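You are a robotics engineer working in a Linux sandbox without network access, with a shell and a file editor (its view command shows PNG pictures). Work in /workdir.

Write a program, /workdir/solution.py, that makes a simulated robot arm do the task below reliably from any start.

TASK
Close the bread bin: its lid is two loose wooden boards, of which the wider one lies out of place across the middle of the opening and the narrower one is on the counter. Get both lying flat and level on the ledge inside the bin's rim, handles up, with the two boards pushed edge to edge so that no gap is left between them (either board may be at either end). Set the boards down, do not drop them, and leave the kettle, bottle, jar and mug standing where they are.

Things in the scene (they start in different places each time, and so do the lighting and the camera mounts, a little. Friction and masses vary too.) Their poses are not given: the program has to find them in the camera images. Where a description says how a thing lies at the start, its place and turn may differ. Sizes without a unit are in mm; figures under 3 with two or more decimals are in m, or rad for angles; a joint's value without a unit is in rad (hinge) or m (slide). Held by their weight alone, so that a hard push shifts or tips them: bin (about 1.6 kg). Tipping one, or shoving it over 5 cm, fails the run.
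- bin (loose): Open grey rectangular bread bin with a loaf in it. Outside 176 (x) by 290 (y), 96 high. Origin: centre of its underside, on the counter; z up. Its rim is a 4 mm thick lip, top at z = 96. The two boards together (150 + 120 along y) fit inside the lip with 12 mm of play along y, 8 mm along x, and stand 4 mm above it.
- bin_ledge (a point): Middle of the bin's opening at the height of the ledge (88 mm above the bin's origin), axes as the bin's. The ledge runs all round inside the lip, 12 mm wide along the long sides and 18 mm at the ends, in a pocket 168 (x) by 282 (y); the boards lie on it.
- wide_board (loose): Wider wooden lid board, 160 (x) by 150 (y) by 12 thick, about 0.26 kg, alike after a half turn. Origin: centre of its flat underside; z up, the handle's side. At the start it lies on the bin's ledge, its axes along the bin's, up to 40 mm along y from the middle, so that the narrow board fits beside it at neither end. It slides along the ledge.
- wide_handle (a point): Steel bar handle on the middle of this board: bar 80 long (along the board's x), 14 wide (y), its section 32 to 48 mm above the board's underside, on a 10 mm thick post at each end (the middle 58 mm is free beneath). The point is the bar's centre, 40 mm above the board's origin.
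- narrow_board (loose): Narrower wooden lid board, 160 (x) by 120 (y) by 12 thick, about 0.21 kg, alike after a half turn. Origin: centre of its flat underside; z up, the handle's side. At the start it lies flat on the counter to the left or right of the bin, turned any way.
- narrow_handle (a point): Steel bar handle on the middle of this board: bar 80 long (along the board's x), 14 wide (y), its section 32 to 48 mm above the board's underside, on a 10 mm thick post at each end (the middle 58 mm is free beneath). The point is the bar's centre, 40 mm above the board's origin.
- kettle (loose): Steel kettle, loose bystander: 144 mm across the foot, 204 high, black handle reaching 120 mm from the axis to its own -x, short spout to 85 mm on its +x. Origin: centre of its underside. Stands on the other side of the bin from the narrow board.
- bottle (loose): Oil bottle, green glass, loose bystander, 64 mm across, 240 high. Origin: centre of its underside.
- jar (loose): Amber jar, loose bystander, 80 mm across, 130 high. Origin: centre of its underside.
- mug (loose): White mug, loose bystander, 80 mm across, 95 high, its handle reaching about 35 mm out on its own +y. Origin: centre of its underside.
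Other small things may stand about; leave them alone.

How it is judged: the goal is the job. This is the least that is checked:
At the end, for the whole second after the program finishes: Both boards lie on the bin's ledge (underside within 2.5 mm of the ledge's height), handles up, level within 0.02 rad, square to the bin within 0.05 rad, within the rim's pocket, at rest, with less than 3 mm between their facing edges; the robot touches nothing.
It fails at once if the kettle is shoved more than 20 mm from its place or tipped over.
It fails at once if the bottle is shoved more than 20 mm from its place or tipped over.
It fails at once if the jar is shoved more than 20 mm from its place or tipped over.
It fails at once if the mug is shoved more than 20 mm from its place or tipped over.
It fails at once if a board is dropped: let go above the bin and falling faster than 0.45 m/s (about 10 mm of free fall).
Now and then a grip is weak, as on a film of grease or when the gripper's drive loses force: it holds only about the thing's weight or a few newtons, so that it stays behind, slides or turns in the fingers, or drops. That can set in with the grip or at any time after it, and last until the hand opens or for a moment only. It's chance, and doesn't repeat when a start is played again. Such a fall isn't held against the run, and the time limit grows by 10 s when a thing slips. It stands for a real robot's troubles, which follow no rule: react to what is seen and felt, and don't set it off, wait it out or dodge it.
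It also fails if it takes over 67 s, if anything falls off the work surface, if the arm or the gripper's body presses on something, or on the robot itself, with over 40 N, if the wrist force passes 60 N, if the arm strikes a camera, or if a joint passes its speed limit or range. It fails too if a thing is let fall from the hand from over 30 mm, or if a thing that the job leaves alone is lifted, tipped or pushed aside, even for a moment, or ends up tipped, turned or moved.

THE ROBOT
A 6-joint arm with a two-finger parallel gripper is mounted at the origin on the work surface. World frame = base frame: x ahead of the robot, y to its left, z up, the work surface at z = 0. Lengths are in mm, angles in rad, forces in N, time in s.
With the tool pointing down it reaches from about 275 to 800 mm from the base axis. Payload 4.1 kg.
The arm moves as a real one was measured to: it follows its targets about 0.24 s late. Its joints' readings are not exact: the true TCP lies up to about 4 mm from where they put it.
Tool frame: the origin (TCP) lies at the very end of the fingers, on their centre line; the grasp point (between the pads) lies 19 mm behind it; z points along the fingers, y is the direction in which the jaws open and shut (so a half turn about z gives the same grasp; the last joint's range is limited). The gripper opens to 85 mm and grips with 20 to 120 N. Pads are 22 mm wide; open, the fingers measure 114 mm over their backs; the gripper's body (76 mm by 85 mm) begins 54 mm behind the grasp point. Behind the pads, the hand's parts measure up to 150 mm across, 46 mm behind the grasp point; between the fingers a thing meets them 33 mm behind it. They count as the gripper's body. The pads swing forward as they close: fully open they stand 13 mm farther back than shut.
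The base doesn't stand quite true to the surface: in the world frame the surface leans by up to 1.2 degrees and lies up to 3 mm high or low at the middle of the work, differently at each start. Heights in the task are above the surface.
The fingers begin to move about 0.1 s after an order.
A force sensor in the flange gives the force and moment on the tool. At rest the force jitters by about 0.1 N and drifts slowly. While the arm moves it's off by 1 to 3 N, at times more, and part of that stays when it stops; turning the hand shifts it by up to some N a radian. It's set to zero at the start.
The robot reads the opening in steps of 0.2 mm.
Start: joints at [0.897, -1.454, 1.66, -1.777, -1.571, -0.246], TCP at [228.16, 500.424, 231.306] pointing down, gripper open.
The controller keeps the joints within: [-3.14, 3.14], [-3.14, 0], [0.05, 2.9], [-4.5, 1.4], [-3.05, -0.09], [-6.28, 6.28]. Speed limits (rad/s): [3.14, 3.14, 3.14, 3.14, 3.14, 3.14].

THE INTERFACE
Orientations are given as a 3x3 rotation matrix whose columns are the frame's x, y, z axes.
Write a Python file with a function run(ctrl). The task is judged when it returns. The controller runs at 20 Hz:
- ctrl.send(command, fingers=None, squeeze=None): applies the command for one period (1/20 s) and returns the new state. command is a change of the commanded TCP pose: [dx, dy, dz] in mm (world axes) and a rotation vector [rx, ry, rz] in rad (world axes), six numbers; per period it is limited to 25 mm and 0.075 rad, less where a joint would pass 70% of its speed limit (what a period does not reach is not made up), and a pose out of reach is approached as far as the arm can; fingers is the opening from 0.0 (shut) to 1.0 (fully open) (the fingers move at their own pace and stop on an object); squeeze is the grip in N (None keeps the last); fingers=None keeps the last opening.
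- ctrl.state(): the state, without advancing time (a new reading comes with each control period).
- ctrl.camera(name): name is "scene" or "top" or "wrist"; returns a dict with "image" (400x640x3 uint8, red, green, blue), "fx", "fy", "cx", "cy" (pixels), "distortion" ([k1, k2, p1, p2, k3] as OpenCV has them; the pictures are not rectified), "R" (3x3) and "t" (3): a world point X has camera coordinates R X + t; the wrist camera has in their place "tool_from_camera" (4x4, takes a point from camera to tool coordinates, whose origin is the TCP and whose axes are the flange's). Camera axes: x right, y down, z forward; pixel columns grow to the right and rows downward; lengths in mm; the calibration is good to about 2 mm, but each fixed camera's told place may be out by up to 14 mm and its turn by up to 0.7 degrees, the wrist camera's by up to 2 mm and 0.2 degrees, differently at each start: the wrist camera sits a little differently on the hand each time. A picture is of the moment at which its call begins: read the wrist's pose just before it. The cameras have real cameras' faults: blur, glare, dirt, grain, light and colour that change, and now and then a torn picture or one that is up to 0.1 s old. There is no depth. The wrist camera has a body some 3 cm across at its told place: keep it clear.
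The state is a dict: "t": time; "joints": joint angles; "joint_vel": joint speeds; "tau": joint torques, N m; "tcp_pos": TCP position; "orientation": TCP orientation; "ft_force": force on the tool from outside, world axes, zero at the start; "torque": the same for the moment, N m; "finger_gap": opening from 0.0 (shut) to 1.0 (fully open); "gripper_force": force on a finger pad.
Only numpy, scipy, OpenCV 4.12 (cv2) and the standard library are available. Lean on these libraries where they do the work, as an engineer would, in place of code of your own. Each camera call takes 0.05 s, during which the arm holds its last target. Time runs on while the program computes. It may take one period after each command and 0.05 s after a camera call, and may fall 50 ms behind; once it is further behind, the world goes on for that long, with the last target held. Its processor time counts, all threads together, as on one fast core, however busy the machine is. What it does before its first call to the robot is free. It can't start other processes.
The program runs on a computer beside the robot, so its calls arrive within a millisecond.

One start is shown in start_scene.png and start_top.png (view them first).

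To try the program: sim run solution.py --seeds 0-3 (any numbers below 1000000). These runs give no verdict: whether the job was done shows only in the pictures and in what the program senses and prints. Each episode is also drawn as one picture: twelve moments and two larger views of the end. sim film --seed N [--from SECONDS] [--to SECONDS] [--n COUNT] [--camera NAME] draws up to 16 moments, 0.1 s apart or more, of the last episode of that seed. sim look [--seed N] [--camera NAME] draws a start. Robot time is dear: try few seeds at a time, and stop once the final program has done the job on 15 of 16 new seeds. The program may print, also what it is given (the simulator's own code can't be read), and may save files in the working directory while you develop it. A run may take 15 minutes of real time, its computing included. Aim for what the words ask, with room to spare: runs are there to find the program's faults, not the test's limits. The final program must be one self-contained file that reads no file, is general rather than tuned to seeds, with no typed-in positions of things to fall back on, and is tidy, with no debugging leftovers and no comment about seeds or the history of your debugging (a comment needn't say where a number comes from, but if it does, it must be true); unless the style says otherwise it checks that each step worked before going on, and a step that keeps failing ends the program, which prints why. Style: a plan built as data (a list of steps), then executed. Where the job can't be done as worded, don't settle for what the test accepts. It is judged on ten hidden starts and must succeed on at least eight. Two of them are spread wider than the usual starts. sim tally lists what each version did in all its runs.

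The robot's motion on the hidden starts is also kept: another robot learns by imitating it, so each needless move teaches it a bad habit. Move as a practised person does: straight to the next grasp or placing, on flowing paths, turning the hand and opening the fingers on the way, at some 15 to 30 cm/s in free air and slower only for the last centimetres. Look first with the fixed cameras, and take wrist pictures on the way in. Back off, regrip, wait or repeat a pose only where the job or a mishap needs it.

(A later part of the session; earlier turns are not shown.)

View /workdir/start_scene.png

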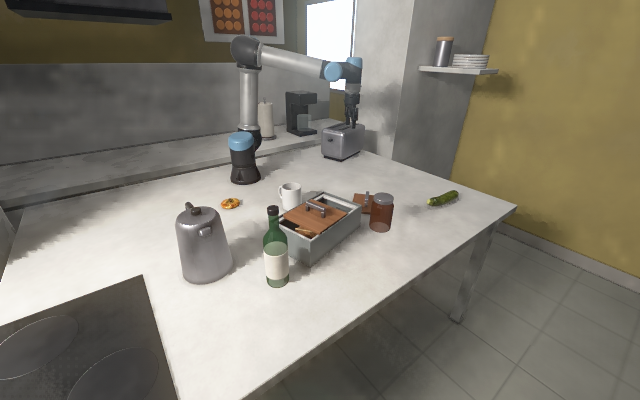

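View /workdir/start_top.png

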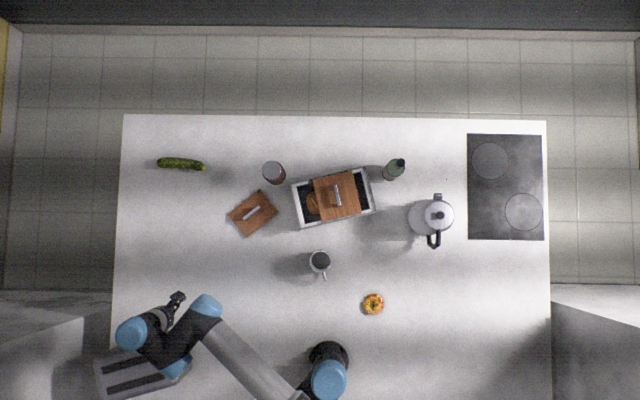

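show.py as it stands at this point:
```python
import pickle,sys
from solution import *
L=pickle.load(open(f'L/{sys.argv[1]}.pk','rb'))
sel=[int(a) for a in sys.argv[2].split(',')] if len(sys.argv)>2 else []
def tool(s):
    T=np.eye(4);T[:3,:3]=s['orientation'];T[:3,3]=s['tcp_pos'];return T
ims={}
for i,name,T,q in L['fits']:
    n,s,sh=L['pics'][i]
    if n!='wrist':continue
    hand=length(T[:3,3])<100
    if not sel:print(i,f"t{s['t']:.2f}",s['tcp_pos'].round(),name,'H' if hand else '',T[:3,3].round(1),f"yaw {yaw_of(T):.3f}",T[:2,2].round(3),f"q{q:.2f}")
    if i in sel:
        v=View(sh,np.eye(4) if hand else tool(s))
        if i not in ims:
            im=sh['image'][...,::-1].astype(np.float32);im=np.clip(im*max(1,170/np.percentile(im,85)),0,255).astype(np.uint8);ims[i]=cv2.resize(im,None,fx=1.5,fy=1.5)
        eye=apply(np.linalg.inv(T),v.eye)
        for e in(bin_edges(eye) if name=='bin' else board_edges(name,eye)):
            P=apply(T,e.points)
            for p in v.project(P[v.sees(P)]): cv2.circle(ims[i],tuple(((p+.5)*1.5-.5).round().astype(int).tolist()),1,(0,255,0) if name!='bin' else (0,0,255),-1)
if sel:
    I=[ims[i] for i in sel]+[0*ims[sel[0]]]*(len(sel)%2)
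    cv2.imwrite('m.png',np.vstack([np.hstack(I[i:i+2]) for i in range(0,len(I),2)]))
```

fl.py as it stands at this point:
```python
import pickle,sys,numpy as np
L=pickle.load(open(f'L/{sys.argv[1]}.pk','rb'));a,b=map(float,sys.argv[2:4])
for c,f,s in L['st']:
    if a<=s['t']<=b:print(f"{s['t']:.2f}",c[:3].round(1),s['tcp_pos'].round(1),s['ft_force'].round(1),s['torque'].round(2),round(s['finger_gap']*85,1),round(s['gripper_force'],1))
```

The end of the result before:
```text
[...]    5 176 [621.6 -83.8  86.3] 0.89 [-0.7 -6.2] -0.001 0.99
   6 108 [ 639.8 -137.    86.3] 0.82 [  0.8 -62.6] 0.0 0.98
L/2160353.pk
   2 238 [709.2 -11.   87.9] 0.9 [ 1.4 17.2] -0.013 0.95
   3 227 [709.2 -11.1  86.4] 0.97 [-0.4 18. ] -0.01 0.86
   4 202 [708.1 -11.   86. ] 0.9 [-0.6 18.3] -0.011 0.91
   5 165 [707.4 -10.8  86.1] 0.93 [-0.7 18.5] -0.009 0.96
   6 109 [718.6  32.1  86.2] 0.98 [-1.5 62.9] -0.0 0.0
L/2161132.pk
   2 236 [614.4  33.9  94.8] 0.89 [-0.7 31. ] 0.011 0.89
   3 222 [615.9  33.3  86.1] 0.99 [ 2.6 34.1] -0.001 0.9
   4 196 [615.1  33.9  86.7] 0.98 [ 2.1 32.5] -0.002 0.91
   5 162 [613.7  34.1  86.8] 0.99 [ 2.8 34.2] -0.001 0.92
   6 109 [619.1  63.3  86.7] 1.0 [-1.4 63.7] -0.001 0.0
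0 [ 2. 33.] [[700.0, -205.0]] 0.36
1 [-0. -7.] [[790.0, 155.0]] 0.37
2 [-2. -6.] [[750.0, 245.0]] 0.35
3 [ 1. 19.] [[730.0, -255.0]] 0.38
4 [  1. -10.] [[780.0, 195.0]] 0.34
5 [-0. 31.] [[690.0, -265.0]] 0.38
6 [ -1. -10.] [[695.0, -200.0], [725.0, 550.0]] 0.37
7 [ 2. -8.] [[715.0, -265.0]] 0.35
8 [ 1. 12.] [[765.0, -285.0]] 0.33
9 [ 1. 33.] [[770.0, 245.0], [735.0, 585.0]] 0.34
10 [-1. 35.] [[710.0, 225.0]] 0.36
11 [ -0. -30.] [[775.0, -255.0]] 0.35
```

```bash
cd /workdir; rm L/*; echo 0 > verb; cat solution.py wrap.py > dev.py; sim run dev.py --seeds 0-0 | grep -v drawn;  sim run dev.py --seeds 4-8 | grep -v drawn
```

```text
seed 0: ran (15.96 s, 0.16 s of it while the program computed)
  peaks (forces smoothed over 0.04 s; joint_speed as a share of its limit): {'wrist_N': 12.43, 'joint_speed': 0.27}
  printed:
    5.26 put_in_place('wide',) w[0.3, 62.8, 88.0] y0.000 t0.000 n[50.7, -284.7, 8.2] y-1.539 t0.000 LAND 0.3 hold [-2.1  0.  22.4]
    12.11 put_in_place('narrow',) w[0.3, 62.8, 88.0] y0.000 t0.000 n[0.3, -76.6, 88.0] y0.000 t0.000 LAND 1.0 hold [-1.   0.  23.2]
    14.61 inspect() w[1.0, 67.4, 88.0] y0.001 t0.000 n[4.3, -72.5, 88.0] y-0.001 t0.000 seam 0.0
    The lid is shut.
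    log 2163877
1 run
seed 4: ran (17.62 s, 0.17 s of it while the program computed)
  peaks (forces smoothed over 0.04 s; joint_speed as a share of its limit): {'wrist_N': 10.94, 'joint_speed': 0.21}
  printed:
    5.83 put_in_place('wide',) w[0.2, -62.7, 88.0] y0.000 t0.000 n[-246.1, 298.5, -1.1] y1.324 t0.000 LAND 0.3 hold [-1.7  0.  22.2]
    13.68 put_in_place('narrow',) w[0.2, -62.7, 88.0] y0.000 t0.000 n[-0.1, 76.6, 88.0] y0.000 t0.000 LAND -4.5 hold [-0.7  0.  23.2]
    16.27 inspect() w[2.7, -62.6, 88.0] y0.002 t0.000 n[1.1, 69.4, 88.0] y0.001 t0.000 seam 0.0
    The lid is shut.
    log 2164239
seed 5: ran (16.12 s, 0.17 s of it while the program computed)
  peaks (forces smoothed over 0.04 s; joint_speed as a share of its limit): {'wrist_N': 9.8, 'joint_speed': 0.49}
  printed:
    5.17 put_in_place('wide',) w[0.2, 62.5, 88.0] y0.000 t0.000 n[-56.7, -308.3, 0.3] y1.360 t0.000 LAND 1.2 hold [-1.2  0.  22.4]
    12.27 put_in_place('narrow',) w[0.2, 62.5, 88.0] y0.000 t0.000 n[0.2, -76.8, 88.0] y0.000 t0.000 LAND -0.8 hold [ 0.9  0.  23. ]
    14.77 inspect() w[0.9, 65.3, 88.0] y0.001 t0.000 n[2.0, -70.3, 88.0] y0.002 t0.000 seam 0.0
    The lid is shut.
    log 2164217
seed 6: ran (16.82 s, 0.12 s of it while the program computed)
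  peaks (forces smoothed over 0.04 s; joint_speed as a share of its limit): {'wrist_N': 14.33, 'joint_speed': 0.28}
  printed:
    5.62 put_in_place('wide',) w[0.3, 62.8, 88.0] y0.000 t0.000 n[-3.3, -330.9, -9.4] y0.548 t0.000 LAND 0.2 hold [-0.1  0.  22. ]
    12.97 put_in_place('narrow',) w[0.3, 62.8, 88.0] y0.000 t0.000 n[0.2, -76.7, 88.0] y0.000 t0.000 LAND -3.8 hold [-0.2  0.  22.6]
    15.47 inspect() w[-0.5, 60.1, 88.0] y0.000 t0.000 n[1.9, -66.4, 88.0] y0.003 t0.000 seam 0.0
    The lid is shut.
    log 2164247
seed 7: ran (17.85 s, 0.15 s of it while the program computed)
  peaks (forces smoothed over 0.04 s; joint_speed as a share of its limit): {'wrist_N': 9.93, 'joint_speed': 0.23}
  printed:
    6.10 put_in_place('wide',) w[0.2, -62.9, 88.0] y0.000 t0.000 n[-280.8, 305.9, -3.7] y-0.468 t0.000 LAND -1.6 hold [-1.1  0.  22.4]
    14.00 put_in_place('narrow',) w[0.2, -62.9, 88.0] y0.000 t0.000 n[0.2, 76.6, 88.0] y0.000 t0.000 LAND -0.9 hold [ 0.3  0.  22.8]
    16.50 inspect() w[3.1, -62.9, 88.0] y-0.001 t0.000 n[0.1, 71.3, 88.0] y0.006 t0.000 seam 0.0
    The lid is shut.
    log 2164233
seed 8: ran (16.82 s, 0.17 s of it while the program computed)
  peaks (forces smoothed over 0.04 s; joint_speed as a share of its limit): {'wrist_N': 19.66, 'joint_speed': 0.44}
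  printed:
    4.97 put_in_place('wide',) w[0.2, 62.8, 88.0] y-0.000 t0.000 n[-149.8, -430.1, 0.2] y1.389 t0.000 LAND -0.0 hold [-1.3  0.  22.3]
    12.97 put_in_place('narrow',) w[0.2, 62.8, 88.0] y-0.000 t0.000 n[0.6, -76.8, 88.0] y-0.000 t0.000 LAND -0.4 hold [ 0.8  0.  23. ]
    15.47 inspect() w[0.8, 65.0, 88.0] y0.002 t0.000 n[3.2, -70.8, 88.0] y-0.001 t0.000 seam 0.0
    The lid is shut.
    log 2164443
5 run
```

```bash
cd /workdir; for k in 2164247 2164239 2163877; do python show.py $k | grep -v ' H '; echo; done; cat > fin.py <<'E'
import pickle,sys,cv2,numpy as np
I=[]
for k in sys.argv[1:]:
    L=pickle.load(open(f'L/{k}.pk','rb'));im=L['pics'][-1][2]['image'][:290,110:590,::-1].astype(np.float32)
    im=cv2.resize(np.clip(im*max(1,170/np.percentile(im,85)),0,255).astype(np.uint8),None,fx=1.35,fy=1.35,interpolation=cv2.INTER_CUBIC);cv2.putText(im,k,(5,20),0,.6,(0,0,255),2);I.append(im)
I+=[0*I[0]]*(-len(I)%3)
cv2.imwrite('m.png',np.vstack([np.hstack(I[i:i+3]) for i in range(0,len(I),3)]))
E
python fin.py $(ls L | sed 's/.pk//')
```

View /workdir/m.png

```text
2 t2.62 [551.  20. 237.] wide  [612.4 -65.5  90.9] yaw -0.116 [-0. -0.] q0.99
2 t2.62 [551.  20. 237.] bin  [609.7 -74.8   3. ] yaw -0.117 [-0. -0.] q0.94
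3 t2.83 [577. -19. 226.] wide  [604.2 -45.7  91.3] yaw -0.085 [-0. -0.] q0.92
3 t2.83 [577. -19. 226.] bin  [601.3 -56.5   2.9] yaw -0.078 [ 0. -0.] q0.93
4 t3.02 [597. -47. 202.] wide  [603.3 -45.8  90.6] yaw -0.082 [-0. -0.] q0.89
4 t3.02 [597. -47. 202.] bin  [600.4 -57.2   1.8] yaw -0.075 [ 0. -0.] q0.96
5 t3.23 [605. -54. 167.] wide  [602.  -48.9 100.4] yaw -0.078 [-0. -0.] q0.88
5 t3.23 [605. -54. 167.] bin  [599.3 -67.3  20.2] yaw -0.070 [-0. -0.] q0.86
6 t4.22 [602. -49. 122.] wide  [601.  -51.6 100.4] yaw -0.074 [-0. -0.] q0.73
6 t4.22 [602. -49. 122.] bin  [598.6 -65.2  13.2] yaw -0.070 [ 0. -0.] q0.85
7 t5.83 [603.   3. 122.] wide  [602.2  -2.2 100.4] yaw -0.069 [-0. -0.] q0.74
8 t5.88 [603.   3. 122.] wide  [602.8  -1.7 100.4] yaw -0.069 [ 0. -0.] q0.71
9 t7.58 [ 582. -284.  200.] narrow  [ 559.1 -368.5    1.9] yaw 0.478 [-0. -0.] q0.99
10 t7.78 [ 576. -333.  195.] narrow  [ 558.7 -368.9    3.1] yaw 0.480 [-0. -0.] q1.00
11 t7.97 [ 568. -358.  178.] narrow  [ 558.5 -369.     2.2] yaw 0.484 [ 0. -0.] q1.00
12 t8.18 [ 563. -368.  145.] narrow  [ 558.4 -368.7    1.7] yaw 0.486 [ 0. -0.] q1.00
13 t8.38 [ 560. -370.  104.] narrow  [ 558.2 -368.4    1.1] yaw 0.487 [ 0. -0.] q1.00
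14 t8.57 [ 559. -370.   67.] narrow  [ 557.9 -368.2    0.8] yaw 0.486 [ 0. -0.] q1.00
15 t9.38 [ 558. -369.   24.] narrow  [ 558.8 -369.8    0.9] yaw 0.488 [0.004 0.002] q1.00
23 t13.97 [ 594. -130.  120.] narrow  [ 594.  -126.4  100.4] yaw -0.070 [ 0. -0.] q1.00
24 t15.47 [574. -60. 252.] bin  [598.6 -59.9  12.4] yaw -0.072 [ 0. -0.] q0.00
24 t15.47 [574. -60. 252.] wide  [6.024e+02 1.000e-01 1.004e+02] yaw -0.071 [-0. -0.] q0.83
24 t15.47 [574. -60. 252.] narrow  [ 595.7 -126.3  100.4] yaw -0.068 [ 0. -0.] q0.98

2 t2.98 [648. -16. 238.] wide  [715.8 -83.4  89.1] yaw -0.297 [-0. -0.] q0.99
2 t2.98 [648. -16. 238.] bin  [ 7.174e+02 -7.400e+01  5.000e-01] yaw -0.282 [-0. -0.] q0.86
3 t3.17 [678. -52. 226.] wide  [716.3 -83.2  92. ] yaw -0.292 [-0. -0.] q0.99
3 t3.17 [678. -52. 226.] bin  [717.9 -75.3  -2. ] yaw -0.286 [-0. -0.] q0.92
4 t3.38 [700. -73. 201.] wide  [715.7 -84.   88.2] yaw -0.289 [-0. -0.] q1.00
4 t3.38 [700. -73. 201.] bin  [717.9 -75.9  -2.4] yaw -0.279 [ 0. -0.] q0.85
5 t3.58 [711. -81. 166.] wide  [714.7 -84.1  87.4] yaw -0.284 [-0. -0.] q1.00
5 t3.58 [711. -81. 166.] bin  [717.  -76.3  -3. ] yaw -0.279 [ 0. -0.] q0.97
6 t4.42 [716. -84. 112.] wide  [714.2 -83.6  90.1] yaw -0.285 [-0. -0.] q0.97
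6 t4.42 [716. -84. 112.] bin  [715.7 -77.   -3.3] yaw -0.277 [ 0. -0.] q0.99
7 t6.03 [ 703. -136.  112.] wide  [ 701.5 -137.2   90.1] yaw -0.277 [ 0. -0.] q1.00
8 t8.03 [590. 209. 198.] narrow  [560.  281.8   1.2] yaw 1.082 [-0.  0.] q1.00
9 t8.22 [576. 250. 184.] narrow  [560.7 282.2   1.1] yaw 1.076 [-0.  0.] q1.00
10 t8.43 [567. 272. 156.] narrow  [ 5.607e+02  2.824e+02 -3.000e-01] yaw 1.073 [-0.  0.] q1.00
11 t8.62 [563. 280. 116.] narrow  [560.4 281.8  -1. ] yaw 1.070 [-0.  0.] q1.00
12 t8.82 [562. 282.  76.] narrow  [560.1 281.9  -1.1] yaw 1.069 [-0.  0.] q1.00
13 t9.68 [560. 282.  21.] narrow  [560.6 281.   -1.8] yaw 1.069 [-0.002 -0.004] q1.00
22 t14.78 [739.  -7. 109.] narrow  [738.3  -8.8  90.1] yaw -0.280 [ 0. -0.] q1.00
23 t16.27 [696. -67. 242.] bin  [718.8 -75.3   2.1] yaw -0.283 [ 0. -0.] q0.00
23 t16.27 [696. -67. 242.] wide  [ 703.9 -136.2   90.1] yaw -0.281 [-0. -0.] q0.98
23 t16.27 [696. -67. 242.] narrow  [739.2  -9.   90.1] yaw -0.281 [-0. -0.] q0.99

2 t2.51 [572.  91. 236.] wide  [614.4  33.9  94.8] yaw -0.323 [-0. -0.] q0.89
2 t2.51 [572.  91. 236.] bin  [603.7   1.8  -0.9] yaw -0.334 [-0. -0.] q0.89
3 t2.71 [599.  58. 222.] wide  [615.9  33.3  86.1] yaw -0.330 [-0. -0.] q0.99
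3 t2.71 [599.  58. 222.] bin  [602.6   2.   -1.2] yaw -0.329 [-0. -0.] q0.90
4 t2.91 [611.  41. 196.] wide  [615.2  33.9  86.7] yaw -0.326 [-0. -0.] q0.98
4 t2.91 [611.  41. 196.] bin  [601.5   3.2  -5.2] yaw -0.325 [-0. -0.] q0.91
5 t3.11 [615.  35. 163.] wide  [613.7  34.1  86.8] yaw -0.323 [-0. -0.] q0.99
5 t3.11 [615.  35. 163.] bin  [ 6.006e+02  2.600e+00 -4.000e-01] yaw -0.322 [ 0. -0.] q0.92
6 t4.06 [615.  34. 109.] wide  [613.5  35.4  86.7] yaw -0.323 [-0. -0.] q0.97
6 t4.06 [615.  34. 109.] bin  [600.4   3.7  -1.4] yaw -0.321 [-0. -0.] q0.85
7 t5.46 [622.  63. 109.] wide  [620.4  64.   86.7] yaw -0.320 [-0. -0.] q1.00
8 t7.16 [ 573. -206.  198.] narrow  [ 561.9 -284.9    1.3] yaw -1.843 [-0.  0.] q1.00
9 t7.36 [ 565. -249.  185.] narrow  [ 559.2 -292.1   -2.5] yaw -1.871 [-0. -0.] q1.00
10 t7.56 [ 562. -274.  156.] narrow  [ 560.6 -285.1   -1. ] yaw -1.840 [-0. -0.] q1.00
11 t7.76 [ 561. -284.  114.] narrow  [ 560.  -284.6   -1.8] yaw -1.838 [-0. -0.] q1.00
12 t7.96 [ 561. -286.   74.] narrow  [ 559.4 -284.2   -2.5] yaw -1.838 [-0. -0.] q1.00
13 t8.81 [ 560. -285.   20.] narrow  [ 559.  -283.4   -2.7] yaw -1.839 [-0.001 -0.002] q0.94
21 t13.11 [579. -63. 111.] narrow  [579.1 -64.5  86.7] yaw -0.321 [-0. -0.] q1.00
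22 t14.61 [577.  10. 238.] bin  [600.4   3.8  -1.3] yaw -0.325 [-0. -0.] q0.00
22 t14.61 [577.  10. 238.] wide  [622.9  67.3  86.7] yaw -0.324 [-0. -0.] q0.81
22 t14.61 [577.  10. 238.] narrow  [581.4 -66.3  86.7] yaw -0.326 [-0. -0.] q1.00
```

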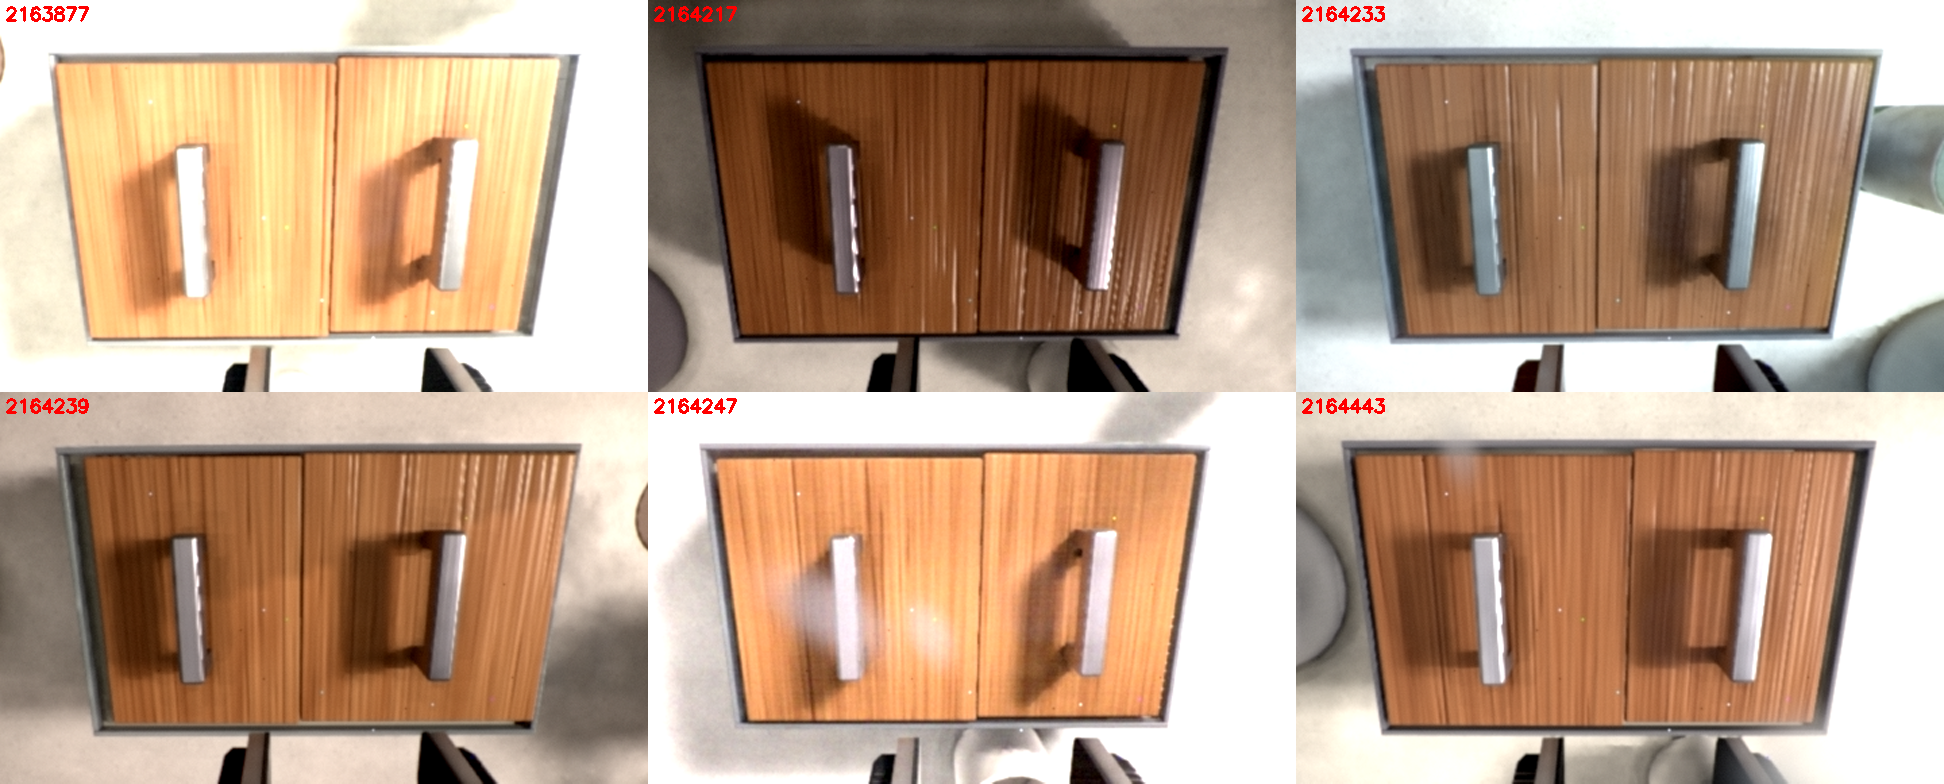

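```bash
cd /workdir; python show.py 2164247 2,4,5,6; python fl.py 2164247 12.5 14.0
```

View /workdir/m.png

```text
12.53 [ 0.   0.  -0.6] [ 593.2 -136.3  123.9] [ 3.6 -5.4 -1.3] [-0.22 -0.09  0.25] 12.8 60.8
12.57 [ 0.   0.  -0.6] [ 593.2 -136.3  123.2] [ 3.2 -5.6 -1.1] [-0.22 -0.08  0.24] 12.8 60.8
12.62 [ 0.   0.  -0.6] [ 593.2 -136.3  122.6] [ 3.7 -6.  -1.6] [-0.2  -0.09  0.22] 12.8 60.8
12.68 [ 0.   0.  -0.6] [ 593.2 -136.3  121.9] [ 2.9 -5.6 -1.6] [-0.2  -0.1   0.23] 12.8 60.8
12.72 [ 0.   0.  -0.6] [ 593.2 -136.3  121.3] [ 2.6 -5.6 -2. ] [-0.18 -0.09  0.22] 12.8 60.8
12.78 [ 0.   0.  -0.6] [ 593.2 -136.3  120.7] [ 3.4 -5.9 -2. ] [-0.18 -0.11  0.23] 12.8 60.8
12.82 [ 0.   0.  -0.2] [ 593.2 -136.3  120.1] [ 2.9 -5.1 -2.1] [-0.17 -0.1   0.2 ] 12.8 60.8
12.88 [0. 0. 0.] [ 593.2 -136.3  119.6] [ 2.5 -4.2  1. ] [-0.18 -0.06  0.18] 12.8 61.3
12.93 [0. 0. 0.] [ 593.3 -136.3  119.3] [ 2.3 -4.   3.7] [-0.17  0.04  0.17] 12.8 61.6
12.97 [ 0.1 -0.   1.3] [ 593.4 -136.3  119.1] [ 2.6 -3.7  5.3] [-0.17  0.1   0.17] 12.8 61.8
13.03 [0.  0.  0.3] [ 593.5 -136.4  119.1] [ 2.3 -3.5  5.6] [-0.2   0.15  0.15] 12.8 61.9
13.07 [0.1 1.  0. ] [ 593.5 -136.4  119.1] [ 2.8 -4.3  4.2] [-0.34  0.06  0.17] 12.8 61.6
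13.12 [0.1 0.8 0. ] [ 593.5 -136.4  119.3] [ 3.1 -5.9  2.3] [-0.65 -0.06  0.18] 12.8 61.4
13.18 [0.  0.6 0. ] [ 593.4 -136.2  119.3] [ 3.3 -5.8  1.3] [-0.6  -0.09  0.23] 12.8 61.3
13.22 [0.  0.6 0. ] [ 593.4 -135.8  119.4] [ 3.6 -6.2  0.4] [-0.44 -0.13  0.23] 12.8 61.1
13.28 [0.  0.6 0. ] [ 593.3 -135.2  119.3] [ 3.  -5.9 -2.4] [-0.16 -0.11  0.21] 12.8 60.8
13.32 [0.  0.6 0. ] [ 593.3 -134.7  119.3] [ 3.3 -6.  -2.6] [-0.19 -0.11  0.23] 12.8 60.8
13.38 [0.  0.6 0. ] [ 593.4 -134.1  119.3] [ 3.  -5.6 -2.3] [-0.18 -0.1   0.21] 12.8 60.8
13.43 [0.  0.6 0. ] [ 593.4 -133.5  119.3] [ 2.9 -5.6 -2.5] [-0.19 -0.1   0.22] 12.8 60.8
13.47 [0.  0.6 0. ] [ 593.4 -133.   119.3] [ 2.4 -5.7 -2.3] [-0.18 -0.09  0.22] 12.8 60.8
13.53 [0.  0.4 0. ] [ 593.5 -132.4  119.4] [ 2.7 -6.2 -2.5] [-0.35 -0.06  0.24] 12.8 60.8
13.57 [0. 0. 0.] [ 593.5 -131.9  119.4] [ 2.9 -6.7 -2.3] [-0.37 -0.05  0.24] 12.8 60.8
13.62 [0. 0. 0.] [ 593.6 -131.3  119.4] [ 2.9 -6.4 -2.2] [-0.36 -0.08  0.23] 12.8 60.8
13.68 [0. 0. 0.] [ 593.6 -130.9  119.4] [ 3.1 -6.8 -1.8] [-0.38 -0.07  0.24] 12.8 60.8
13.72 [0. 0. 0.] [ 593.6 -130.6  119.4] [ 3.3 -6.5 -2.1] [-0.36 -0.08  0.24] 12.8 60.8
13.78 [0. 0. 0.] [ 593.6 -130.4  119.4] [ 2.8 -6.4 -1.6] [-0.36 -0.08  0.23] 12.8 60.8
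13.82 [0. 0. 0.] [ 593.6 -130.3  119.4] [ 3.  -6.6 -2. ] [-0.38 -0.08  0.22] 12.8 60.8
13.88 [0. 0. 0.] [ 593.6 -130.1  119.4] [ 2.9 -6.9 -1.9] [-0.37 -0.08  0.24] 12.8 60.8
13.93 [0. 0. 0.] [ 593.7 -130.1  119.5] [ 2.9 -6.3 -0.1] [-0.19 -0.11  0.23] 18.7 0.0
13.97 [0. 0. 0.] [ 593.8 -130.   119.6] [ 2.8 -6.  -0. ] [-0.18 -0.1   0.22] 26.2 0.0
```

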